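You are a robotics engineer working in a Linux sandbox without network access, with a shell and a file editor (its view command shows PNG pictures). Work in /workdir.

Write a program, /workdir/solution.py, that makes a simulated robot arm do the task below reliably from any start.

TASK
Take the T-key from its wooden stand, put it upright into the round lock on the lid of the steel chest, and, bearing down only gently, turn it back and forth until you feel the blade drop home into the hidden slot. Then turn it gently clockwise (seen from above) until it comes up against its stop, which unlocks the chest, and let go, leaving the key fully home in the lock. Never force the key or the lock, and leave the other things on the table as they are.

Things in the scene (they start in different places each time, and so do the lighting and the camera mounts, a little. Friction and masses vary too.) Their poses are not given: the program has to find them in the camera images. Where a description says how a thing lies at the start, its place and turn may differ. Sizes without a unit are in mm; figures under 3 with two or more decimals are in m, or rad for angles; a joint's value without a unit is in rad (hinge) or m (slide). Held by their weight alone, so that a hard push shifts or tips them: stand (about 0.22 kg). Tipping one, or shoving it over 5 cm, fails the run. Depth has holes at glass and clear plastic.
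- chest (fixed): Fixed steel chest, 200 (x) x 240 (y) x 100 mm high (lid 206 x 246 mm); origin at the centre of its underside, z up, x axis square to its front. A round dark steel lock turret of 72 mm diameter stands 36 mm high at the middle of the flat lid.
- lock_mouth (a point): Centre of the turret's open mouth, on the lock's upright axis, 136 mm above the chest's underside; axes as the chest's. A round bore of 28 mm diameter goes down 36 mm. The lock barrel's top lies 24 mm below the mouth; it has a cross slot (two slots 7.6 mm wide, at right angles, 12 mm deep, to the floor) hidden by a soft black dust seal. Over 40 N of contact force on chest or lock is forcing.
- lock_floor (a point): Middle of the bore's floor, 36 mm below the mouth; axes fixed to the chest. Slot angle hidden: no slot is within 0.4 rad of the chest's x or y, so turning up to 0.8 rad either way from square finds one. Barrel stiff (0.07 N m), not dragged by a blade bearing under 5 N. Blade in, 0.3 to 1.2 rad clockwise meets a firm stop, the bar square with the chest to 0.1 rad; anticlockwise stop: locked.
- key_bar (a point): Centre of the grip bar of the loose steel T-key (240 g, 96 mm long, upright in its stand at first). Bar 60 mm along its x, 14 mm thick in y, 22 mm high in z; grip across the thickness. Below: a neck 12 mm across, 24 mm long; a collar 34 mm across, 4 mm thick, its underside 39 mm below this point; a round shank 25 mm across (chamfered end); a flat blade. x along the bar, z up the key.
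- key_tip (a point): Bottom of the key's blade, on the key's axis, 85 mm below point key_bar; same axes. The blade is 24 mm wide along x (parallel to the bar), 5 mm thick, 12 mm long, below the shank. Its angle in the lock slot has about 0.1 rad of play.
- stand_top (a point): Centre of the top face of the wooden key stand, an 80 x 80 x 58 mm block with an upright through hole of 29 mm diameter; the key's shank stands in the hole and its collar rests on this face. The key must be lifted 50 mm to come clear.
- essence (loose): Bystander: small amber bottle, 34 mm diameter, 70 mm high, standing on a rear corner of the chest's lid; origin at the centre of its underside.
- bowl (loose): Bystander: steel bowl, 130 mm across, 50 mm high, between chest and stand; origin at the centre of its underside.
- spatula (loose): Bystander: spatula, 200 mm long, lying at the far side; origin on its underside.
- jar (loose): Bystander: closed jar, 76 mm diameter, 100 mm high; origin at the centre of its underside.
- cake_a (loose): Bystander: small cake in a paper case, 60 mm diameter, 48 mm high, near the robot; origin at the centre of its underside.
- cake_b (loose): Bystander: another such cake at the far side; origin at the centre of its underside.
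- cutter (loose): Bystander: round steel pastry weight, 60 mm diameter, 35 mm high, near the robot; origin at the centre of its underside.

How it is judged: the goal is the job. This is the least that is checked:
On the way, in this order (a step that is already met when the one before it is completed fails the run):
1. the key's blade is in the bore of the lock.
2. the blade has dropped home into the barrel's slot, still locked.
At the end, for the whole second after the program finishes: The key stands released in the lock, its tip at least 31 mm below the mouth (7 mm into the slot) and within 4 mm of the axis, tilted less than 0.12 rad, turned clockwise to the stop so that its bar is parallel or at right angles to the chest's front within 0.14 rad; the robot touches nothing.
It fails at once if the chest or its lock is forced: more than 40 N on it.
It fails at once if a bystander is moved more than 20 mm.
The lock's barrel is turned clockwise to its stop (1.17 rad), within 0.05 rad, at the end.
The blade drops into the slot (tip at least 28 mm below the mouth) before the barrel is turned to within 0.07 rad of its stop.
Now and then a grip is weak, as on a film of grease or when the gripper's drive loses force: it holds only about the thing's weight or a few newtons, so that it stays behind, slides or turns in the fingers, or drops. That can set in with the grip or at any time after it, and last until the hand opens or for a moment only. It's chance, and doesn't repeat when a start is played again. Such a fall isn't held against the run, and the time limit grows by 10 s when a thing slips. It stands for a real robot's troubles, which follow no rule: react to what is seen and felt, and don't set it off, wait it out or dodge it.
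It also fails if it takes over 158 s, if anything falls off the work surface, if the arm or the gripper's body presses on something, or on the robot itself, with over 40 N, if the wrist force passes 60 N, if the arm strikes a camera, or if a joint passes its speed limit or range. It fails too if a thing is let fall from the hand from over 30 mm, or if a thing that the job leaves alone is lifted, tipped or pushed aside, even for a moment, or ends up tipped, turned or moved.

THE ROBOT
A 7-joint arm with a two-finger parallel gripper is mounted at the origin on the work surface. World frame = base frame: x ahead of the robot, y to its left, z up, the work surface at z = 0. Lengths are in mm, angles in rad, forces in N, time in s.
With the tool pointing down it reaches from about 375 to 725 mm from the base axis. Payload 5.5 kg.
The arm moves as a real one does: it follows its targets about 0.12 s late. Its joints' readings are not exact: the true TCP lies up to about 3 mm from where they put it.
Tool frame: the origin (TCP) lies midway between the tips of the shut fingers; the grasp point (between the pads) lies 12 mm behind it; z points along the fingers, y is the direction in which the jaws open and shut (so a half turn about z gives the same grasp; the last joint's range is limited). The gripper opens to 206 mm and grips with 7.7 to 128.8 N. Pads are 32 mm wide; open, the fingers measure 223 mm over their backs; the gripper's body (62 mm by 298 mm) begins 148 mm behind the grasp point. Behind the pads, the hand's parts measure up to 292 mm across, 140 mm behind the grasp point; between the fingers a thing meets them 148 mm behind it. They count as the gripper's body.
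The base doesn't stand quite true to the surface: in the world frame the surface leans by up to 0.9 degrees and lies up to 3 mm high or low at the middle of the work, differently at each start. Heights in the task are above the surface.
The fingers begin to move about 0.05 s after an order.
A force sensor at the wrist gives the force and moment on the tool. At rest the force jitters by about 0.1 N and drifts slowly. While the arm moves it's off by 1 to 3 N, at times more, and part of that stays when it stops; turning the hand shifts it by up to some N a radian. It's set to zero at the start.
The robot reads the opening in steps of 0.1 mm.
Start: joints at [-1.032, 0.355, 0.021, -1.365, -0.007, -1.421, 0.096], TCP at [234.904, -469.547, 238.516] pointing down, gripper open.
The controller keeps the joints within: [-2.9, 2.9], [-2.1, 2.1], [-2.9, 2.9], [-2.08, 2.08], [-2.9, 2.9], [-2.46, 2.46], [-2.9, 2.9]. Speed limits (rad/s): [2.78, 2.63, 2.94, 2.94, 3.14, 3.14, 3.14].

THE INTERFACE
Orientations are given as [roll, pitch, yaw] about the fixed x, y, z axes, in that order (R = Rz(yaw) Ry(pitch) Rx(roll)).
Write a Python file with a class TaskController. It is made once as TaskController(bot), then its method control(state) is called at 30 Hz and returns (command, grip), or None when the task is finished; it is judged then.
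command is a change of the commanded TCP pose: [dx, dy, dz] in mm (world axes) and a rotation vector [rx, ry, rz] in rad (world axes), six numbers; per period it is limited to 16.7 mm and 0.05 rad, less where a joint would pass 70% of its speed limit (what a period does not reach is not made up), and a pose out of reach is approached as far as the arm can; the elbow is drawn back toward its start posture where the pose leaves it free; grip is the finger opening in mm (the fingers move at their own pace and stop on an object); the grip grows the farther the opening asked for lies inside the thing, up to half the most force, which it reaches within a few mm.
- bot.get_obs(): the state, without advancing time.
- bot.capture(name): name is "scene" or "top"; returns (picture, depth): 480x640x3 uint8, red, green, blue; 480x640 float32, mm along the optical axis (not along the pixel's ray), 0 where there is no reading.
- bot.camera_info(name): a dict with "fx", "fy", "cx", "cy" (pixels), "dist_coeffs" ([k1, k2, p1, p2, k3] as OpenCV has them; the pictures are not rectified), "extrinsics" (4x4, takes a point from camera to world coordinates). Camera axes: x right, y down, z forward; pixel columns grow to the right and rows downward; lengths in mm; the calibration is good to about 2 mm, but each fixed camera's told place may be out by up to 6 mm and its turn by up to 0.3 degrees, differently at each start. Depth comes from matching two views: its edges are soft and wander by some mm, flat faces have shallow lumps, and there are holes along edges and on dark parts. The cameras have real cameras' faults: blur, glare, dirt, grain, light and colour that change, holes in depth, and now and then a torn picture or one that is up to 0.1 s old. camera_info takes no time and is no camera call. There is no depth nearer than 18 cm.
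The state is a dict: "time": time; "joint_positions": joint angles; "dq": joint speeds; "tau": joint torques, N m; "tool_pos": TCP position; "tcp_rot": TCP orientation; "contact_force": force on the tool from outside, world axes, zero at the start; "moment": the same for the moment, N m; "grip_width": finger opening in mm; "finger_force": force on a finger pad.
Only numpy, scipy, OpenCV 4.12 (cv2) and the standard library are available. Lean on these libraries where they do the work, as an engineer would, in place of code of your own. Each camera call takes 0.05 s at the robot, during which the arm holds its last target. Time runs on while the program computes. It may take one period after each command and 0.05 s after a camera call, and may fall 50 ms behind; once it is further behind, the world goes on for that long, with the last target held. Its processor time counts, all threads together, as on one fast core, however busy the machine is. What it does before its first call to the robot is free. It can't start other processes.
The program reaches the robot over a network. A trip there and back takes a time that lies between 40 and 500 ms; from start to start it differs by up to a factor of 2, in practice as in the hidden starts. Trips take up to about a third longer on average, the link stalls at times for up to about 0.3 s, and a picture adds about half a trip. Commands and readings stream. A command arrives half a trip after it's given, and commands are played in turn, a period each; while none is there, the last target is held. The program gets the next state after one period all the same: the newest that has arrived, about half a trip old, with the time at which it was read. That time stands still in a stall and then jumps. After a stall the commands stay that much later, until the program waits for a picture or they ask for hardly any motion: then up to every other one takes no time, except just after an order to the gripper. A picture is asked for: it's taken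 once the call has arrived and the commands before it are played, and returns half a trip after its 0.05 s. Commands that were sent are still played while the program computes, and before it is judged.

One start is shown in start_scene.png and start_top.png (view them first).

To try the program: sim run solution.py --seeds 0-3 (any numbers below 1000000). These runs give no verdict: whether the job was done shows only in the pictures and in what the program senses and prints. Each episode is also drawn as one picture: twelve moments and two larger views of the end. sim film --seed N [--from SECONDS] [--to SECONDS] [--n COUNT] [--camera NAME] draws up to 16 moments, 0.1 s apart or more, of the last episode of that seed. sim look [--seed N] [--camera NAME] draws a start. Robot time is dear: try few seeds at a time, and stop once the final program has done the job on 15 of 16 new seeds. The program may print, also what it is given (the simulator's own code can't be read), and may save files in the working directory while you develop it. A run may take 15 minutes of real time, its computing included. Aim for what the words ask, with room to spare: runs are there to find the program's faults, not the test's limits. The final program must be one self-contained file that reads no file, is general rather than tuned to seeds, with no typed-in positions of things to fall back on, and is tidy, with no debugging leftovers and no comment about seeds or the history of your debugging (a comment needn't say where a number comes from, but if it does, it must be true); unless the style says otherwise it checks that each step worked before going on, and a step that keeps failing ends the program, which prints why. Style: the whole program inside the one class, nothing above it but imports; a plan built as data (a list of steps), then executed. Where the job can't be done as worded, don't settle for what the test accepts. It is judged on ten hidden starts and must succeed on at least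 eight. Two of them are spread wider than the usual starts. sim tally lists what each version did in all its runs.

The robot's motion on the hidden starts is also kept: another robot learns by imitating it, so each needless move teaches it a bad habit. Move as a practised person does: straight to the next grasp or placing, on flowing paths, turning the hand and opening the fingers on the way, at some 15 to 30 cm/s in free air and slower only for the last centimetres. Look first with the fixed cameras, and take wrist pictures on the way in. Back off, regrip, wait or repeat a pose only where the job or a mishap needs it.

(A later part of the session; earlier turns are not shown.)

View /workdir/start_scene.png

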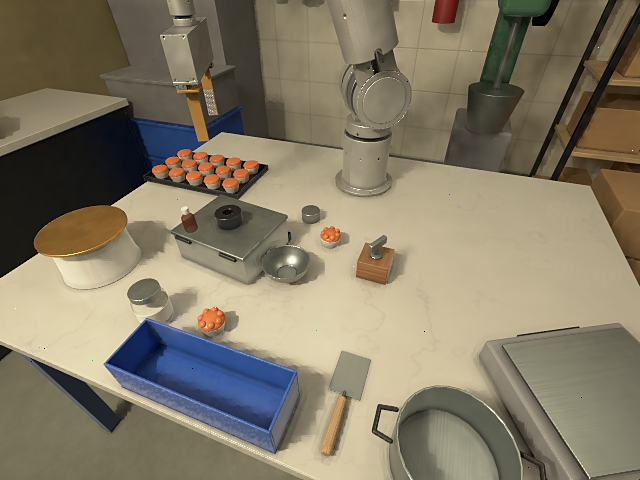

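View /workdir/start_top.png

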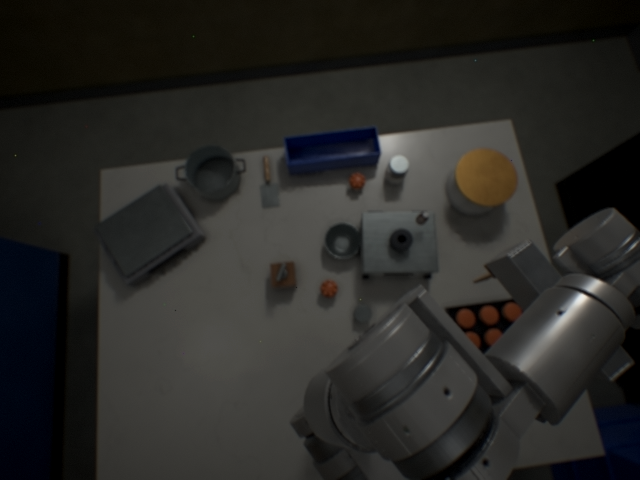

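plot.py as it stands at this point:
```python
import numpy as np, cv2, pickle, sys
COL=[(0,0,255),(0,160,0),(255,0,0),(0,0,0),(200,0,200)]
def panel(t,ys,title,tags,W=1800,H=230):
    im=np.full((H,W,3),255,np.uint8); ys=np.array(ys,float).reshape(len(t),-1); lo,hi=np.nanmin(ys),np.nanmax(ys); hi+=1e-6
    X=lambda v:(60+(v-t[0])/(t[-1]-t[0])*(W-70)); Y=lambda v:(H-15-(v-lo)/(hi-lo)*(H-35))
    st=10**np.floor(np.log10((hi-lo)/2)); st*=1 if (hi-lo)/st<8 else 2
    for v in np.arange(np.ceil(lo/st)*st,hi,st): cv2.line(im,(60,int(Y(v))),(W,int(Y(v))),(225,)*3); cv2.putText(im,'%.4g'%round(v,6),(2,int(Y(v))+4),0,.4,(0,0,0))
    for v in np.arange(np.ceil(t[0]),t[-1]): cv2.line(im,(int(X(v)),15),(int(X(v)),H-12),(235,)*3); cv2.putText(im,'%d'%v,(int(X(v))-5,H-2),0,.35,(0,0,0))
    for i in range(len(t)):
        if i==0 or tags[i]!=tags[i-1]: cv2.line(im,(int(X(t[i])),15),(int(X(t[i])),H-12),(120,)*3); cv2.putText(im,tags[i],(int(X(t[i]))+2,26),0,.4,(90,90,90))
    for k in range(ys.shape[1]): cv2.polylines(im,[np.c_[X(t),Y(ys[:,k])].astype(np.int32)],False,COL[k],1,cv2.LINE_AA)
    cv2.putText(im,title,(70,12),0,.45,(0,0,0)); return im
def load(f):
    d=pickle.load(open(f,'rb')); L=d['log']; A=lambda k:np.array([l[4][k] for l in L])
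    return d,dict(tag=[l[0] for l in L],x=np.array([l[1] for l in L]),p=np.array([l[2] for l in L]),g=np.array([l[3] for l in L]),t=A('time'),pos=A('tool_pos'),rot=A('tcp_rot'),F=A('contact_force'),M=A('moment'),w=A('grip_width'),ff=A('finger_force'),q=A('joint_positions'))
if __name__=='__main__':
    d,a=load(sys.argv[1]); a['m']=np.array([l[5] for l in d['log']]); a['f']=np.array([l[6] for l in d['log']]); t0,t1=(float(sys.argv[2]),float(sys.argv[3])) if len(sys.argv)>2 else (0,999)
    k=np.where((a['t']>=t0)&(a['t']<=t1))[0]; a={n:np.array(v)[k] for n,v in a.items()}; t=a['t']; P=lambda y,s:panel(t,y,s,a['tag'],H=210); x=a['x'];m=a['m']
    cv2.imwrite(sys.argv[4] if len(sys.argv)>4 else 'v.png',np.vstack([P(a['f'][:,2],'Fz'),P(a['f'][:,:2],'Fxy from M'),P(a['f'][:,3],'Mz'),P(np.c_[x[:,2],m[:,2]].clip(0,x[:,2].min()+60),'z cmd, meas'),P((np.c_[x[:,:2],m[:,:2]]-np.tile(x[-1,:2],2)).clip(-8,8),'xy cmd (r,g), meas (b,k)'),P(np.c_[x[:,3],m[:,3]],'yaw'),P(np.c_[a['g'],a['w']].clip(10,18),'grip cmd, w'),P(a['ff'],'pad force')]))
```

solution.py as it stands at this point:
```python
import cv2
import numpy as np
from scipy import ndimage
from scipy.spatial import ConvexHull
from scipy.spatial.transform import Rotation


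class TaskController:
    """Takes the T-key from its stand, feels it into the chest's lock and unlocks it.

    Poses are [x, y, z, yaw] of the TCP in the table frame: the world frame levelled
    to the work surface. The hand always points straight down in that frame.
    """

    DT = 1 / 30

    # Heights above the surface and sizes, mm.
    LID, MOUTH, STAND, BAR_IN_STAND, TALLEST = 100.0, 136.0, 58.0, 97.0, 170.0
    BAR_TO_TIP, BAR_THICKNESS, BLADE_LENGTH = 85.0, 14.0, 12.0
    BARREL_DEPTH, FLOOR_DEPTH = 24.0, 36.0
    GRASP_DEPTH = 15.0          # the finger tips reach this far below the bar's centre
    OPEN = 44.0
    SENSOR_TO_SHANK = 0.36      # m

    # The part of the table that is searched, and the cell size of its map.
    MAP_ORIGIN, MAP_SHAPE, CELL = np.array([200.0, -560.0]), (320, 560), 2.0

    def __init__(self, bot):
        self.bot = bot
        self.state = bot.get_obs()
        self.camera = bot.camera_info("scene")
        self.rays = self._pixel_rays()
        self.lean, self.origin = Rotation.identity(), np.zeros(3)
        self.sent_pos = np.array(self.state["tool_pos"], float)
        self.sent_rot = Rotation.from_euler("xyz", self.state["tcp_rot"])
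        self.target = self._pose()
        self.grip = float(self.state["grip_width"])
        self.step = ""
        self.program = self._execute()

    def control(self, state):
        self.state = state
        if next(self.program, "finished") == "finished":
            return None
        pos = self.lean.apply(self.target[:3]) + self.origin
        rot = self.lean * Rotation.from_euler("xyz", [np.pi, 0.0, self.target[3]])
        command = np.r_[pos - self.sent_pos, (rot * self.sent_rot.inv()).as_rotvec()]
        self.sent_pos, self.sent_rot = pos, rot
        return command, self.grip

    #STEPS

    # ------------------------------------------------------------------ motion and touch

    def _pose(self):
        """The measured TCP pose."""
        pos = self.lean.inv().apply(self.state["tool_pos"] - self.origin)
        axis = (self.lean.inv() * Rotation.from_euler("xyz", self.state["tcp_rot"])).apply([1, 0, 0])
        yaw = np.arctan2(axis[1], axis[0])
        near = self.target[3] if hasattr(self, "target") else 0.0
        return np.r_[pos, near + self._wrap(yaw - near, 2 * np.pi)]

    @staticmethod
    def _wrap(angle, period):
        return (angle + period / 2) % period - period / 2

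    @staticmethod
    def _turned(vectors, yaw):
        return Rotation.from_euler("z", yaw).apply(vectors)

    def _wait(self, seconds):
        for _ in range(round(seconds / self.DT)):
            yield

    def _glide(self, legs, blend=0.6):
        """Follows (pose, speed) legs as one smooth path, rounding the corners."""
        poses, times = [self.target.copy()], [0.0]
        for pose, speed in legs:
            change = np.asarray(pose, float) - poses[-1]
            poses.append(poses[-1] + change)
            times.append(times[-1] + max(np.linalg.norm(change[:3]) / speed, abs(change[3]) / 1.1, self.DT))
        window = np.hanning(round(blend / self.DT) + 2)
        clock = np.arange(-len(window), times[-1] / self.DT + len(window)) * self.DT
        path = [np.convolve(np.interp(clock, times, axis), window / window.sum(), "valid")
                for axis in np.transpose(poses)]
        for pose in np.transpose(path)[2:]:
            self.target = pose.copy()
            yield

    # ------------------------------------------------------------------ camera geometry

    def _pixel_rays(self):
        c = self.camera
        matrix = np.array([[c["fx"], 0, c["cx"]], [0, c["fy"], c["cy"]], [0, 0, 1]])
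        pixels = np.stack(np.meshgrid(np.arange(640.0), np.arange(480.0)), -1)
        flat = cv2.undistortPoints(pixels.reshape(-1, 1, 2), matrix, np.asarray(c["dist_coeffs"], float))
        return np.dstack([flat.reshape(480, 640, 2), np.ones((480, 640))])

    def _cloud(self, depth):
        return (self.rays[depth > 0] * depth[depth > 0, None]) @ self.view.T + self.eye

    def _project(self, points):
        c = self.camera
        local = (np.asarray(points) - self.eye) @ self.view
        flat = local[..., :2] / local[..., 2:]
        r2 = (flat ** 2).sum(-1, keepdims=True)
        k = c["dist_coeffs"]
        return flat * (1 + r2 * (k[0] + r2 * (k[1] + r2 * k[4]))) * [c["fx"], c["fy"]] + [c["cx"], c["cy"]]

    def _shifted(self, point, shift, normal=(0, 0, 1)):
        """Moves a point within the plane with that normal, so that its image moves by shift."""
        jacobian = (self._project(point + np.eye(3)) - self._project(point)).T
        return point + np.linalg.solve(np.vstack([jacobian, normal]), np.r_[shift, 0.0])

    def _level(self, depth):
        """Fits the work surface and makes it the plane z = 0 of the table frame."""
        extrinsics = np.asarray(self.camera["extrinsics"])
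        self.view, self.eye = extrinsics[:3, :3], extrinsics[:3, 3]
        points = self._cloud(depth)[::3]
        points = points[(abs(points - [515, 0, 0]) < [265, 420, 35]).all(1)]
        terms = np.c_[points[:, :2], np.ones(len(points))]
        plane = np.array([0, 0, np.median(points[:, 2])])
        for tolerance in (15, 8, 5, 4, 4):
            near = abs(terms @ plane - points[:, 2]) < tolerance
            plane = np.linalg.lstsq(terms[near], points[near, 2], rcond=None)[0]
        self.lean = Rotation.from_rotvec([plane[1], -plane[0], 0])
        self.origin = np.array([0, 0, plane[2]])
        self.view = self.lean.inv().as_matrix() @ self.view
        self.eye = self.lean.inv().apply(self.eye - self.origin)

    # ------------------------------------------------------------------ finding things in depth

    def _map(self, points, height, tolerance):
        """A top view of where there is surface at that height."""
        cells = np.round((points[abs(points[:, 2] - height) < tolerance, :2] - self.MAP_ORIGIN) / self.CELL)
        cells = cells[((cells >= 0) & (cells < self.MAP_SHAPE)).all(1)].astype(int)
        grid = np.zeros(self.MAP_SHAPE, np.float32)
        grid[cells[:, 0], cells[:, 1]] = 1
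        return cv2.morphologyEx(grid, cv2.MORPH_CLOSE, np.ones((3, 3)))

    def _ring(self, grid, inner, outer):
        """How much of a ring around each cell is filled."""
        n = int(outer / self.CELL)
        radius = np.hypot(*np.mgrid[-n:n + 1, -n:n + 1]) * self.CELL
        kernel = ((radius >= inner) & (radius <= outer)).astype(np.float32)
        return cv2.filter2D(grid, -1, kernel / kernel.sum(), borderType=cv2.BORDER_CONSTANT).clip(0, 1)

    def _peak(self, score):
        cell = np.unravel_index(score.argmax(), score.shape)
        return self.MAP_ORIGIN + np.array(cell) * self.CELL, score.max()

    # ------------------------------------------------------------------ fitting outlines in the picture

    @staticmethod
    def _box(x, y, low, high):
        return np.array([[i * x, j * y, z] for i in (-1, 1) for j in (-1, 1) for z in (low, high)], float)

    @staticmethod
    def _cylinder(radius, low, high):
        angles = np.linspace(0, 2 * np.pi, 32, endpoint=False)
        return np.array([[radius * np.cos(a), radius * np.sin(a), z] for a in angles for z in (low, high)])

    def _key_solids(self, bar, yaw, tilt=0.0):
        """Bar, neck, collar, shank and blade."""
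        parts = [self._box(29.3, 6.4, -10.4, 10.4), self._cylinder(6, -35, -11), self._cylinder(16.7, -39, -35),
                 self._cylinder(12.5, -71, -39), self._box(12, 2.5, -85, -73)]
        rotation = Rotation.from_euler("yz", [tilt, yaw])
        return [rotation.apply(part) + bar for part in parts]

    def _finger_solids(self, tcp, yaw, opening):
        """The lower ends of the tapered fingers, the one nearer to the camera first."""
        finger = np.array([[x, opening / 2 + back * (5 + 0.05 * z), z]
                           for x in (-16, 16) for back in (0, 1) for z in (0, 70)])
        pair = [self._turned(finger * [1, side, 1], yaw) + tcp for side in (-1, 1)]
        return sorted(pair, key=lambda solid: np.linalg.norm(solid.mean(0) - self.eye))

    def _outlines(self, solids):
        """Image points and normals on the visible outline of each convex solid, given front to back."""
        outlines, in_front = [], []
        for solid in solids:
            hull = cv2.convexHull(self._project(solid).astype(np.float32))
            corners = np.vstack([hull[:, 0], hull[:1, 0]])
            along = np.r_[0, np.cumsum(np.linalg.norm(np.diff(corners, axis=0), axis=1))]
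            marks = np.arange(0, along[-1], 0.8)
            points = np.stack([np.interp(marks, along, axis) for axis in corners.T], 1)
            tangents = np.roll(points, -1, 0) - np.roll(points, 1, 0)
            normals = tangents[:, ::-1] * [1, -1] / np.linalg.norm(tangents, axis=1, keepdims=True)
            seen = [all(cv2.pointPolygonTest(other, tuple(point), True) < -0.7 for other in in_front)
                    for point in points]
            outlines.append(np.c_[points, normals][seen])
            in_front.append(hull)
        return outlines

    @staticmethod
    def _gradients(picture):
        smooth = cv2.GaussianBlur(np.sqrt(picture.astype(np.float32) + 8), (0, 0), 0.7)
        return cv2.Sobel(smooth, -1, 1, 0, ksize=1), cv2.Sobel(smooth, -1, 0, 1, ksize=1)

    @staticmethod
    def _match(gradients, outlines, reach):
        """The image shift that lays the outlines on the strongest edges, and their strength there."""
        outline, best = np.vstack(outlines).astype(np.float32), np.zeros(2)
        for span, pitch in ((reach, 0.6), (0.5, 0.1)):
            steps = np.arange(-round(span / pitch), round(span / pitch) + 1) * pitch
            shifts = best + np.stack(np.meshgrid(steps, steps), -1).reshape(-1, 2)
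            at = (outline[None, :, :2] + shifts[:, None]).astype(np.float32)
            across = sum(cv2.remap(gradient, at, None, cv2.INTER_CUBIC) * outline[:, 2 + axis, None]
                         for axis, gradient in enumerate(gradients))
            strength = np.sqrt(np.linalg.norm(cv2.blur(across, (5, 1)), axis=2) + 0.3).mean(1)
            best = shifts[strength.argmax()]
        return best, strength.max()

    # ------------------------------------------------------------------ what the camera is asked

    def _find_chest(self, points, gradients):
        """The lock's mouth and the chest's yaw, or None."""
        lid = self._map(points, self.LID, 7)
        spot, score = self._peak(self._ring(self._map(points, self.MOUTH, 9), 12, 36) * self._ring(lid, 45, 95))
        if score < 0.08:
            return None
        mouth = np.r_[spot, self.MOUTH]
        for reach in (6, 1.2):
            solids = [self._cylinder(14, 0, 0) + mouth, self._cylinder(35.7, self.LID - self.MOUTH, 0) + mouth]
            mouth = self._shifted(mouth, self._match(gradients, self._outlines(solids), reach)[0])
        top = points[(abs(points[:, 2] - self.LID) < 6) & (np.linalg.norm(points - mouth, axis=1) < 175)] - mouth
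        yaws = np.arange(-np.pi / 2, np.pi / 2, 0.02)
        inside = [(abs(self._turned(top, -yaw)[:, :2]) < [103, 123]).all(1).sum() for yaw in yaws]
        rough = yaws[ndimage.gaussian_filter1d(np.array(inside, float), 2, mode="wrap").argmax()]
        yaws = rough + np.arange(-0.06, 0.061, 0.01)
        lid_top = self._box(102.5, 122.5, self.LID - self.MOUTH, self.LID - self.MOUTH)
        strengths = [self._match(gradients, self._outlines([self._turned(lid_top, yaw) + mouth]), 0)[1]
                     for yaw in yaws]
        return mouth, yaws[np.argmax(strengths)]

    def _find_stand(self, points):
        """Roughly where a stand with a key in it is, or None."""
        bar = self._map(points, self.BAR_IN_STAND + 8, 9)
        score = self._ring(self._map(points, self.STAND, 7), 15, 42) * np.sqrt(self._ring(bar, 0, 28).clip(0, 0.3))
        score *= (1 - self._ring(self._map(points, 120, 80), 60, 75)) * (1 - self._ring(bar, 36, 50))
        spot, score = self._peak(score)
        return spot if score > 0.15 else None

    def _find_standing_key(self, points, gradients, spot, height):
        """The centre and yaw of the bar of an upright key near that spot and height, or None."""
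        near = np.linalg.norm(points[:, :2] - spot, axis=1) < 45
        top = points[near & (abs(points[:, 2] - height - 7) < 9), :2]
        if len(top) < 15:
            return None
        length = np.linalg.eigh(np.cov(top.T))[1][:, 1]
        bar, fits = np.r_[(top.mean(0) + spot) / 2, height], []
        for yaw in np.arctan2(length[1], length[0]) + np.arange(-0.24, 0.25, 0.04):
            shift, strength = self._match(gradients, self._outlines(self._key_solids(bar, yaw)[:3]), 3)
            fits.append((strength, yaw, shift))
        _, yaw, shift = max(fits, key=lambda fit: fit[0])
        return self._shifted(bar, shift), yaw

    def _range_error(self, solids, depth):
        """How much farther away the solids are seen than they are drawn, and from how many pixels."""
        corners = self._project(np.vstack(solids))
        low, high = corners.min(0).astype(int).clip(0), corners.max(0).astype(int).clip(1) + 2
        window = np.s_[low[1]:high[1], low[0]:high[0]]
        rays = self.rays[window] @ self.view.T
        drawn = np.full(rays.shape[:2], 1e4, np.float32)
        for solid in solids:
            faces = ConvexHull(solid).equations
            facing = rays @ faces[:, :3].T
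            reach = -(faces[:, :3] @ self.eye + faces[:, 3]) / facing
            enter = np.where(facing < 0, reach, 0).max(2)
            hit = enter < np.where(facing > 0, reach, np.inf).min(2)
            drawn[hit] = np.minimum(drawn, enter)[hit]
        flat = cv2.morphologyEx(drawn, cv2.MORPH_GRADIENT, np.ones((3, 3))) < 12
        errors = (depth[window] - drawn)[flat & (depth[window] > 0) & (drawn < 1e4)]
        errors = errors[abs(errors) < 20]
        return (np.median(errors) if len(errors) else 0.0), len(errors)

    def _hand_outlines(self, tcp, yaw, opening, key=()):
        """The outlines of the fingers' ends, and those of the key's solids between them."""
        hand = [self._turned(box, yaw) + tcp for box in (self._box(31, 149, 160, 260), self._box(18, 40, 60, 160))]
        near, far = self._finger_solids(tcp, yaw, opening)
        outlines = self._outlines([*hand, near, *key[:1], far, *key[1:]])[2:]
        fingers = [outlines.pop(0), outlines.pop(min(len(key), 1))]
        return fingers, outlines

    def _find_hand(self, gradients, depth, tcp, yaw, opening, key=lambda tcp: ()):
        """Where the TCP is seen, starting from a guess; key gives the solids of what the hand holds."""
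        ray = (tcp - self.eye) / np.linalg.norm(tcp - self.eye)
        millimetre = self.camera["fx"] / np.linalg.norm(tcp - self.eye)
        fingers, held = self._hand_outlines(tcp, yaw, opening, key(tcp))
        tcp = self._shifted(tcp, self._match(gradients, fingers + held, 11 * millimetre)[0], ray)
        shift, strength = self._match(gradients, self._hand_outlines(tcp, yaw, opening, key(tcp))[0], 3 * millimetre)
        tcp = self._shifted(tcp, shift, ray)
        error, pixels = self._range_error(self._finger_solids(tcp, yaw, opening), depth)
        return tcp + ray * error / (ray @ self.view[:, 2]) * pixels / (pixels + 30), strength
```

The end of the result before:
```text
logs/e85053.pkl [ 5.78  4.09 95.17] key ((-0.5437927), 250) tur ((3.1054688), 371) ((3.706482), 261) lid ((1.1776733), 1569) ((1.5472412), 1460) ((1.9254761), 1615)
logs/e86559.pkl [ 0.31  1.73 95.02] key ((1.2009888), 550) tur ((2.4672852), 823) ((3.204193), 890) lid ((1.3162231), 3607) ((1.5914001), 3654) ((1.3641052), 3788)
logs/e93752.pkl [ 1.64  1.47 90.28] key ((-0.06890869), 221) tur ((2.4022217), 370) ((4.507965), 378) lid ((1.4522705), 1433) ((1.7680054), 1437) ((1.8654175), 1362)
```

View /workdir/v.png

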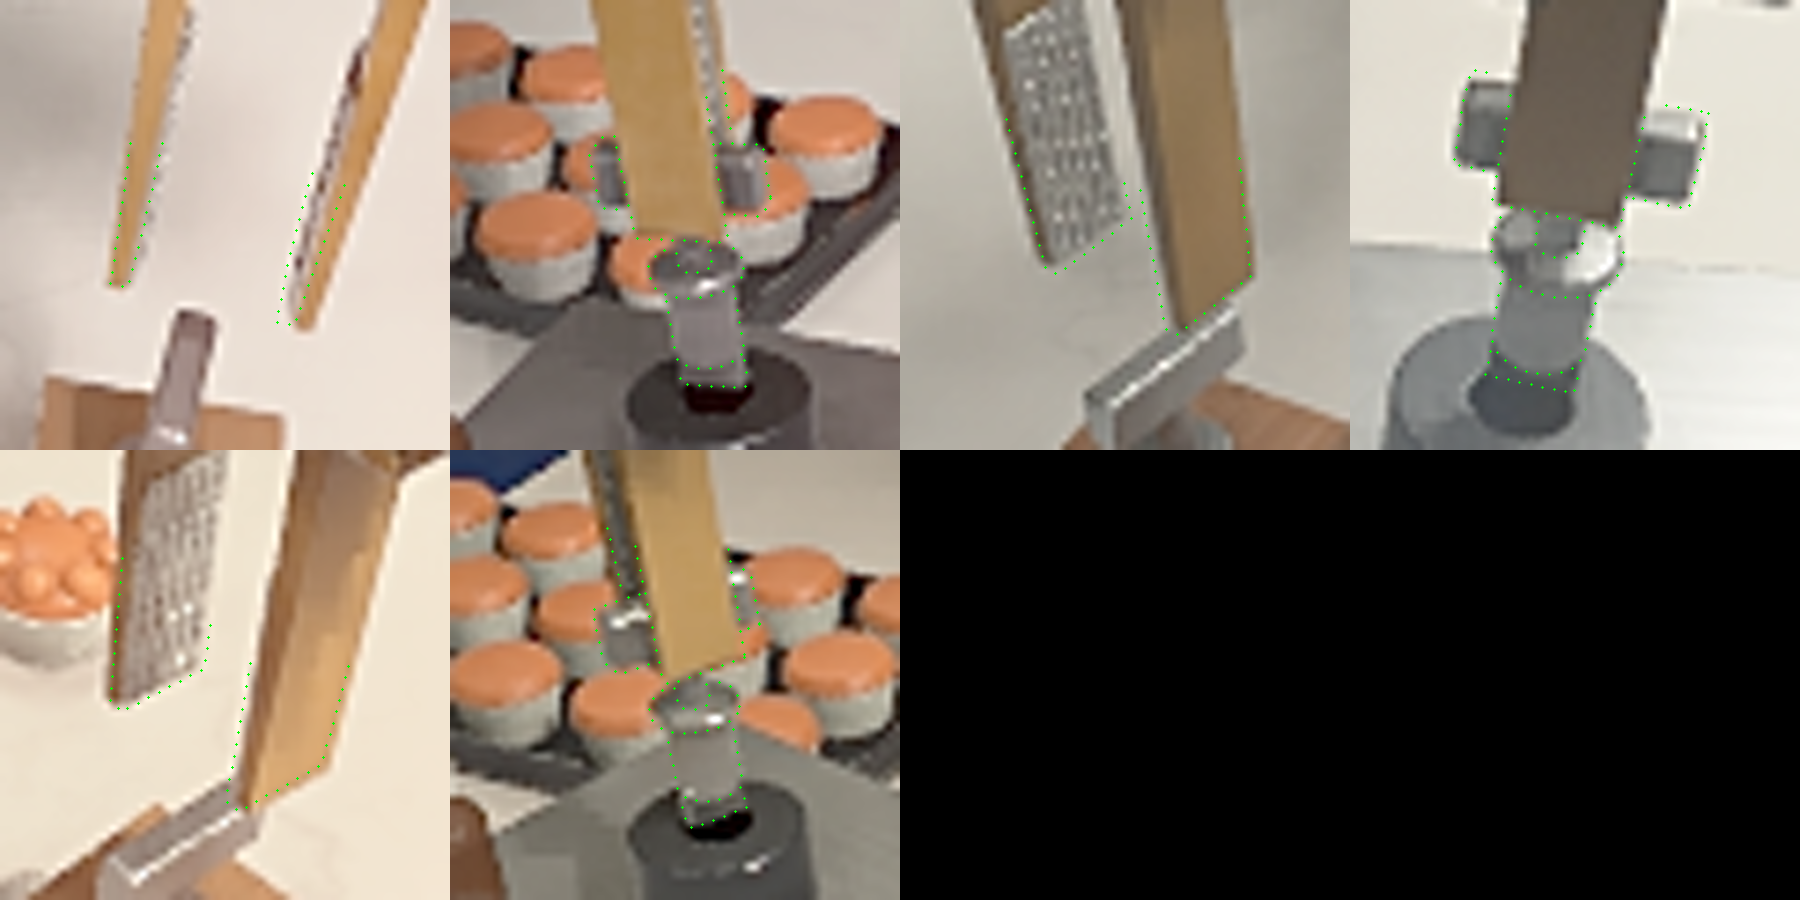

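```bash
cd /workdir; cp solution.py base0.py; cat > steps.txt <<'E'
    # ------------------------------------------------------------------ the plan

    def _execute(self):
        plan = [("survey", self._survey), ("reach", self._reach), ("grasp", self._grasp), ("carry", self._carry),
                ("aim", self._aim), ("enter", self._enter), ("search", self._search), ("seat", self._seat),
                ("turn", self._turn), ("release", self._release)]
        names = [name for name, _ in plan]
        setbacks, index = dict.fromkeys(names, 0), 0
        while index < len(plan):
            self.step, action = plan[index]
            setback = yield from action()
            if setback is None:
                index += 1
                continue
            why, resume = setback
            setbacks[self.step] += 1
            print(f"{self.state['time']:.1f} s, {self.step}: {why}")
            if resume is None or setbacks[self.step] > 3:
                print("Giving up.")
                return
            index = names.index(resume)

    def _survey(self):
        picture, depth = self.bot.capture("scene")
        self._level(depth)
        self.target = self._pose()
        points, gradients = self._cloud(depth), self._gradients(picture)
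        self.mouth, self.chest_yaw = self._find_chest(points, gradients)
        self.key, self.key_yaw = self._find_standing_key(points, gradients, self._find_stand(points), 97)
        self.bias = np.zeros(3)
        yield

    def _reach(self):
        self.grip = self.OPEN
        bearing = np.arctan2(self.key[1], self.key[0]) - 0.3
        yaw = bearing + self._wrap(self.key_yaw - bearing, np.pi)
        above = self.key - self.bias + [0, 0, 50]
        way = above[:2] - self.target[:2]
        yield from self._glide([([*(above[:2] - way / np.linalg.norm(way) * 50), 215, yaw], 280), ([*above, yaw], 180)])
        yield from self._wait(0.2)
        picture, depth = self.bot.capture("scene")
        seen, strength = self._find_hand(self._gradients(picture), depth, self.target[:3] + self.bias, yaw, self.OPEN)
        self.bias = seen - self.target[:3]
        print("bias", self.bias, strength)

    def _grasp(self):
        grasp = np.r_[self.key - self.bias - [0, 0, self.GRASP_DEPTH], self.target[3]]
        yield from self._glide([(grasp + [0, 0, 35, 0], 120), (grasp, 120)], 0.4)
        for self.grip in np.r_[np.linspace(32, 15, 9), 10]:
            yield
        for _ in range(60):
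            if self.state["finger_force"] > 25:
                return None
            yield
        return "no key between the fingers", None

    def _carry(self):
        start, lock = self.target.copy(), self.mouth - self.bias
        view = self.eye - self.mouth
        broadside = np.arctan2(view[1], view[0]) + np.pi / 2
        bearing = np.arctan2(lock[1], lock[0]) - 0.5
        broadside = bearing + self._wrap(broadside - bearing, np.pi)
        askew = self._wrap(broadside - self.chest_yaw, np.pi / 2)
        self.square = broadside - askew
        yaw = self.square + np.clip(askew, -0.22, 0.22)
        base = start[2] - (self.key[2] - self.BAR_TO_TIP)
        way = lock[:2] - start[:2]
        yield from self._glide([
            ([*start[:2], base + 125, start[3]], 200),
            ([*(start[:2] + 0.35 * way), base + 195, start[3] + 0.35 * (yaw - start[3])], 280),
            ([*(lock[:2] - way / np.linalg.norm(way) * 20), base + 195, yaw], 280),
            ([*lock[:2], base + 146, yaw], 100)])
        self.depth = -10.0

    def _aim(self):
        yield from self._wait(0.3)
        self.grip = 13.6
        picture, depth = self.bot.capture("scene")
        gradients, yaw = self._gradients(picture), self.target[3]
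        held = np.array([0, 0, self.GRASP_DEPTH])
        hand, strength = self._find_hand(gradients, depth, self.target[:3] + self.bias, yaw, 14,
                                         lambda tcp: self._key_solids(tcp + held, yaw))
        outlines = self._hand_outlines(hand, yaw, 14, self._key_solids(hand + held, yaw))[1]
        shift, key_strength = self._match(gradients, outlines, 2.4)
        bar = self._shifted(hand + held, shift, self._turned([0, 1, 0], yaw))
        self.off_axis = self._turned(bar - hand, -yaw)[0]
        ray = (bar - self.eye) / np.linalg.norm(bar - self.eye)
        by_height = (self.MOUTH - self.depth + self.BAR_TO_TIP - bar[2]) / ray[2]
        weight = 4 / (4 + (1.8 / ray[2]) ** 2)
        print("hand", hand - self.target[:3], "e", self._turned(bar - hand, -yaw), "bar", bar - self.mouth, by_height, weight, strength, key_strength)
        bar = bar + ray * by_height * weight
        yield from self._tare()
        self.lead = self._pose()[2] - self.target[2]
        self.grip += (self.state["finger_force"] - 5.0) / 36
        self.aim = self.target[:2] + (self.mouth - bar)[:2]
        self.z_mouth = self.target[2] + self.depth
        yield from self._glide([([*self.aim, self.target[2] - 5, yaw], 20)], 0.4)

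    def _enter(self):
        pressed = 0
        while pressed < 25:
            self._comply()
            depth = self.z_mouth - self.target[2]
            if self.felt[2] > 3:
                if not pressed:
                    self.touch = self._pose()[2] - self.lead
                pressed += 1
            else:
                pressed = 0
                self.target[2] -= (7 if depth < 20 else 2.5) * self.DT
            if depth > 33:
                return "no barrel", None
            yield
        print("touch", self.z_mouth - self.touch, self.target[:2] - self.aim, self.felt, self.state["finger_force"])
        if self.z_mouth - self.touch < 19:
            self.bot.capture("scene")
            return "blocked", None

    def _search(self):
        self.grip += (5.0 - 2.2) / 36
        free_from = None
        while self.target[3] < self.square + 1.2:
            self._comply()
            z = self._pose()[2]
            if self.felt[2] > 2:
                free_from = None
                self._twist(0.2 * self.DT)
                self.target[2] -= 0.8 * self.DT
            else:
                free_from = z if free_from is None else free_from
                self.target[2] -= 2.5 * self.DT
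                if free_from - z > 2:
                    self.z_slot = free_from - self.lead
                    print("slot", self.target[3] - self.square, self.touch - self.z_slot)
                    return None
            if self.target[2] < self.touch - 15:
                break
            yield
        return "no slot", None

    def _seat(self):
        while self.felt[2] < 3 and self.target[2] > self.z_slot - 17:
            self._comply()
            self.target[2] -= (7 if self.target[2] > self.z_slot - 11 else 2.5) * self.DT
            yield
        print("floor", self.z_slot - self._pose()[2] + self.lead)

    def _turn(self):
        self.grip = 14.2
        while self.target[3] > self.square - 0.25 and self.felt[3] < 0.16:
            self._comply()
            self._twist(-np.clip(0.02 + (self.target[3] - self.square + 0.05) * 1.5, 0.02, 0.35) * self.DT)
            yield
        print("stop", self._pose()[3] - self.square, self.target[3] - self.square)
        self.target[3] = self._pose()[3]

    def _release(self):
        self.grip = self.OPEN
        for _ in range(25):
            self._comply()
            yield
        yield from self._glide([(self.target + [0, 0, 70, 0], 150)])
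        self.bot.capture("scene")

    def _tare(self):
        readings = []
        for _ in range(5):
            readings.append(np.r_[self.state["contact_force"], self.state["moment"]])
            yield
        self.zero = np.mean(readings, 0)

    def _comply(self):
        load = np.r_[self.state["contact_force"], self.state["moment"]] - self.zero
        self.felt = np.array([-load[4] / self.SENSOR_TO_SHANK, load[3] / self.SENSOR_TO_SHANK, load[2], load[5]])
        side = np.linalg.norm(self.felt[:2])
        if side > 0.6:
            self.target[:2] += self.felt[:2] / side * min(0.25 * (side - 0.6), 1.0) * self.DT

    def _twist(self, angle):
        offset = self._turned([self.off_axis, 0, 0], self.target[3])
        self.target += np.r_[offset - self._turned(offset, angle), angle]
E
python3 - <<'E'
s=open('/workdir/base0.py').read()
s=s.replace('    #STEPS\n',open('/workdir/steps.txt').read()).replace("opening / 2 + back * (5 + 0.05 * z)","opening / 2 + (5.5 + 0.05 * z if back else 1.2)")
open('/workdir/solution.py','w').write(s)
E
cat > dev.py <<'E'
import sys; sys.path.insert(0,'/workdir')
import solution, devlog
TaskController=devlog.logged(solution.TaskController)
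E
sed -i 's/.clip(0,x\[:,2\].min()+60)/.clip(0,230)/' plot.py; mkdir -p old2; mv logs/* old2; sim run dev.py --seeds 1-3
```

```text
seed 1: ran (14.83 s, 0.21 s of it while the program computed)
  peaks (forces smoothed over 0.04 s; joint_speed as a share of its limit): {'wrist_N': 23.2, 'joint_speed': 0.47}
  printed:
    bias [ 3.    2.02 -3.44] 2.0524
    hand [ 3.14  4.49 -4.53] e [-0.95  0.   15.95] bar [ 0.05  3.42 94.87] -0.21220142056989427 0.3237800403266941 1.9775676 2.004375
    touch -0.7130855005435706 [ 0.2  -0.04] [ 1.95 -0.38 24.96 -0.  ] 11.37987698904908
    12.8 s, enter: blocked
    Giving up.
    log 86559
seed 2: ran (24.59 s, 0.18 s of it while the program computed)
  peaks (forces smoothed over 0.04 s; joint_speed as a share of its limit): {'wrist_N': 4.85, 'joint_speed': 0.21}
  printed:
    bias [2.33 4.05 0.96] 2.2170458
    hand [ 1.3   7.72 -6.41] e [ 4.59  0.   18.36] bar [ 3.08  1.63 90.99] -9.18325141211606 0.1904906748828337 1.6899955 1.7051204
    22.7 s, enter: no barrel
    Giving up.
    log 93752
seed 3: ran (16.97 s, 0.25 s of it while the program computed)
  peaks (forces smoothed over 0.04 s; joint_speed as a share of its limit): {'wrist_N': 5.12, 'joint_speed': 0.18}
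  printed:
    bias [ 0.86 -1.21  1.49] 1.9061375
    hand [ 5.98  3.84 -2.79] e [ 0.41  0.   17.57] bar [ 5.25  4.66 93.29] -3.7290477566927143 0.20631535926219124 1.5441463 1.8831282
    touch -5.231758890882105 [0. 0.] [-0.01 -0.05  3.28  0.01] 0.0
    14.5 s, enter: blocked
    Giving up.
    log 85053
seed 1 drawn, picture: /workdir/pics/film_18_1.png
seed 2 drawn, picture: /workdir/pics/film_18_2.png
seed 3 drawn, picture: /workdir/pics/film_18_3.png
3 run
```

```bash
cd /workdir; python3 plot.py logs/e85053.pkl 9 60 v.png; python3 plot.py logs/e86559.pkl 7 60 v1.png;  python3 plot.py logs/e93752.pkl 9 60 v2.png; python3 -c "
import cv2,numpy as np
I=[cv2.imread(f) for f in ('v1.png','v2.png','v.png')]
cv2.imwrite('v.png',np.vstack([i[k*210:k*210+210] for i in I for k in (0,6,7)]))"
```

View /workdir/v.png

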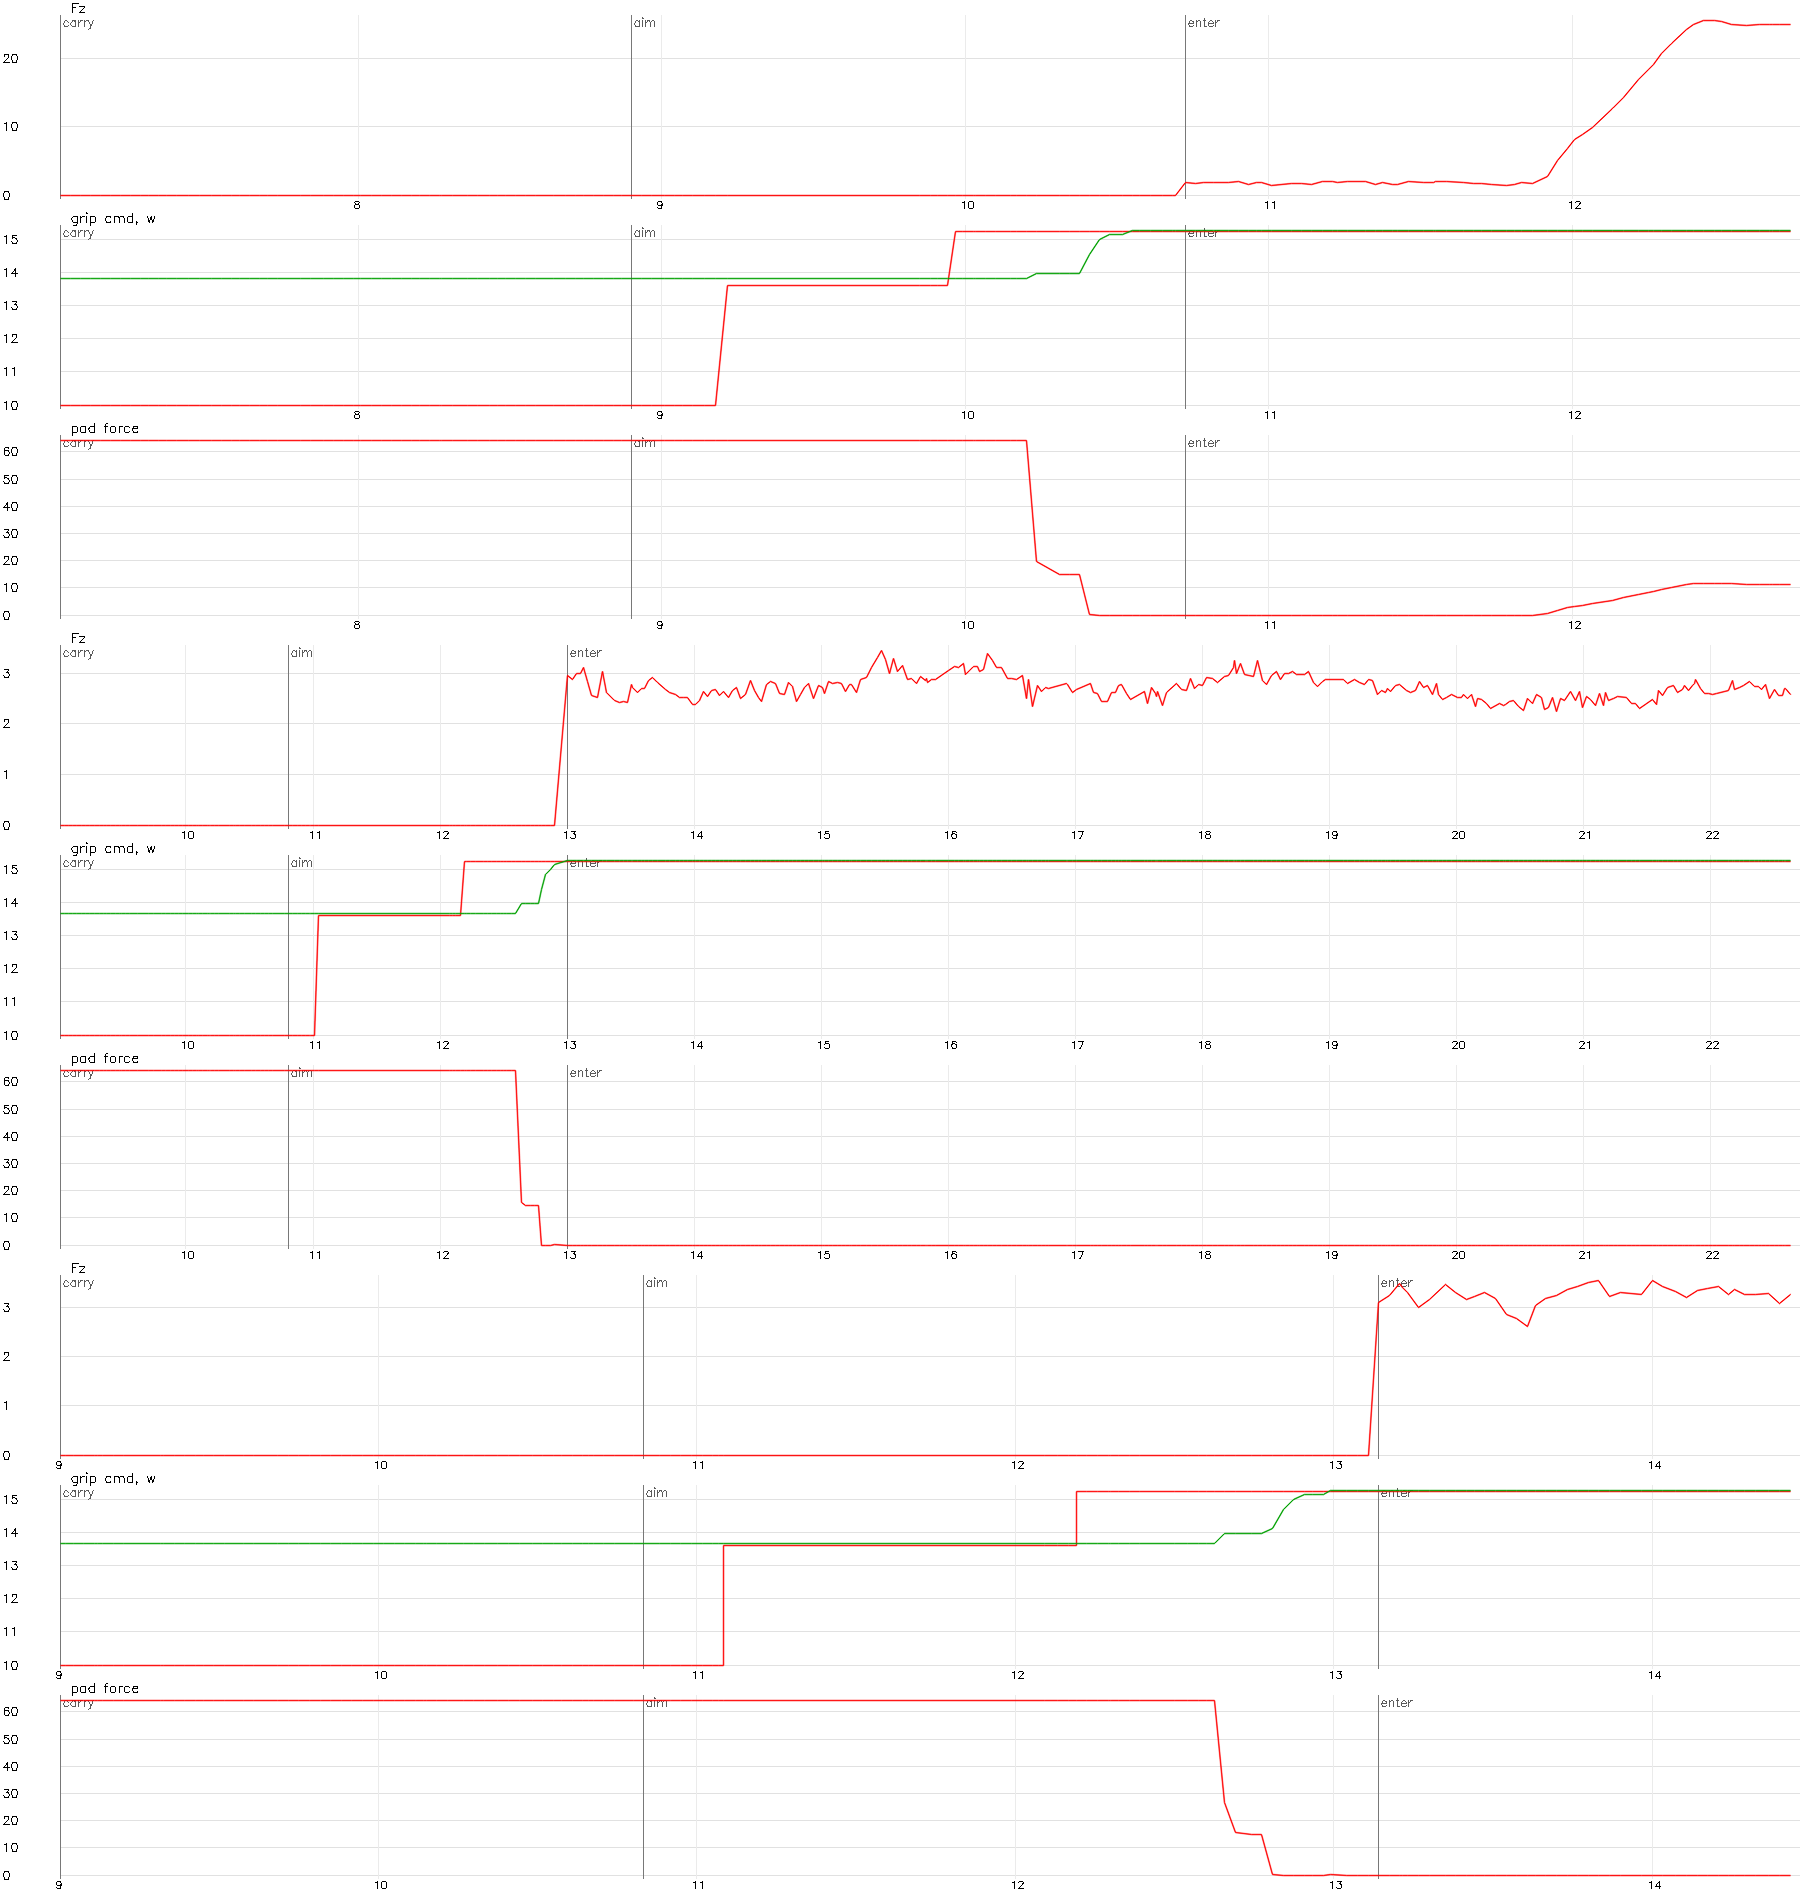

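```bash
cd /workdir; python3 - <<'E'
s=open('/workdir/solution.py').read()
s=s.replace("""        yield from self._wait(0.3)
        self.grip = 13.6
""","""        self.grip = 13.6
        yield from self._wait(0.3)
""").replace('self.grip += (self.state["finger_force"] - 5.0) / 36','print("pad",self.state["finger_force"]); self.grip += (min(self.state["finger_force"], 16) - 5.0) / 36')
open('/workdir/solution.py','w').write(s)
E
sim run dev.py --seeds 1-3
```

```text
seed 1: ran (26.28 s, 0.24 s of it while the program computed)
  peaks (forces smoothed over 0.04 s; joint_speed as a share of its limit): {'wrist_N': 15.93, 'joint_speed': 0.47}
  printed:
    bias [ 2.93  1.96 -3.51] 2.0145218
    hand [ 3.17  4.48 -4.75] e [-0.92 -0.   16.19] bar [ 0.16  3.43 94.95] -0.07957034091424642 0.323782194776487 1.9850423 2.0067112
    pad 15.020452737808228
    touch 23.70294740351187 [-0.36  0.57] [-1.54  1.19 15.89 -0.02] 7.115659788250923
    24.6 s, search: no slot
    Giving up.
    log 86559
seed 2: ran (38.79 s, 0.22 s of it while the program computed)
  peaks (forces smoothed over 0.04 s; joint_speed as a share of its limit): {'wrist_N': 16.48, 'joint_speed': 0.21}
  printed:
    bias [2.25 4.03 0.88] 2.2128932
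    hand [ 1.48  7.92 -6.32] e [ 4.59 -0.   18.36] bar [ 3.34  1.85 91.16] -8.798489563895858 0.19048905341499184 1.7134293 1.7142067
    pad 14.50151726603508
    touch 20.39729289029816 [0.44 0.55] [ 0.76  1.22 17.56 -0.  ] 7.405199334025383
    slot 0.9800000000000002 8.856196360610056
    floor 8.146689901203615
    stop -0.06575391547874082 -0.08251269780060838
    log 93752
seed 3: ran (32.68 s, 0.22 s of it while the program computed)
  peaks (forces smoothed over 0.04 s; joint_speed as a share of its limit): {'wrist_N': 9.09, 'joint_speed': 0.18}
  printed:
    bias [ 0.92 -1.21  1.55] 1.9048922
    hand [ 6.22  3.97 -2.62] e [ 0.14  0.   17.58] bar [ 5.34  5.05 93.42] -3.448704294246584 0.20633489999133386 1.5607338 1.8815495
    pad 14.972848892211914
    touch 24.621146501934646 [-0.02  0.02] [-0.49  0.3  12.03  0.02] 4.561978653073311
    slot 0.49333333333333074 3.759682436498281
    floor 10.910223939695214
    stop -0.04685808260745028 -0.061657492376107514
    log 85053
seed 1 drawn, picture: /workdir/pics/film_21_1.png
seed 2 drawn, picture: /workdir/pics/film_21_2.png
seed 3 drawn, picture: /workdir/pics/film_21_3.png
3 run
```

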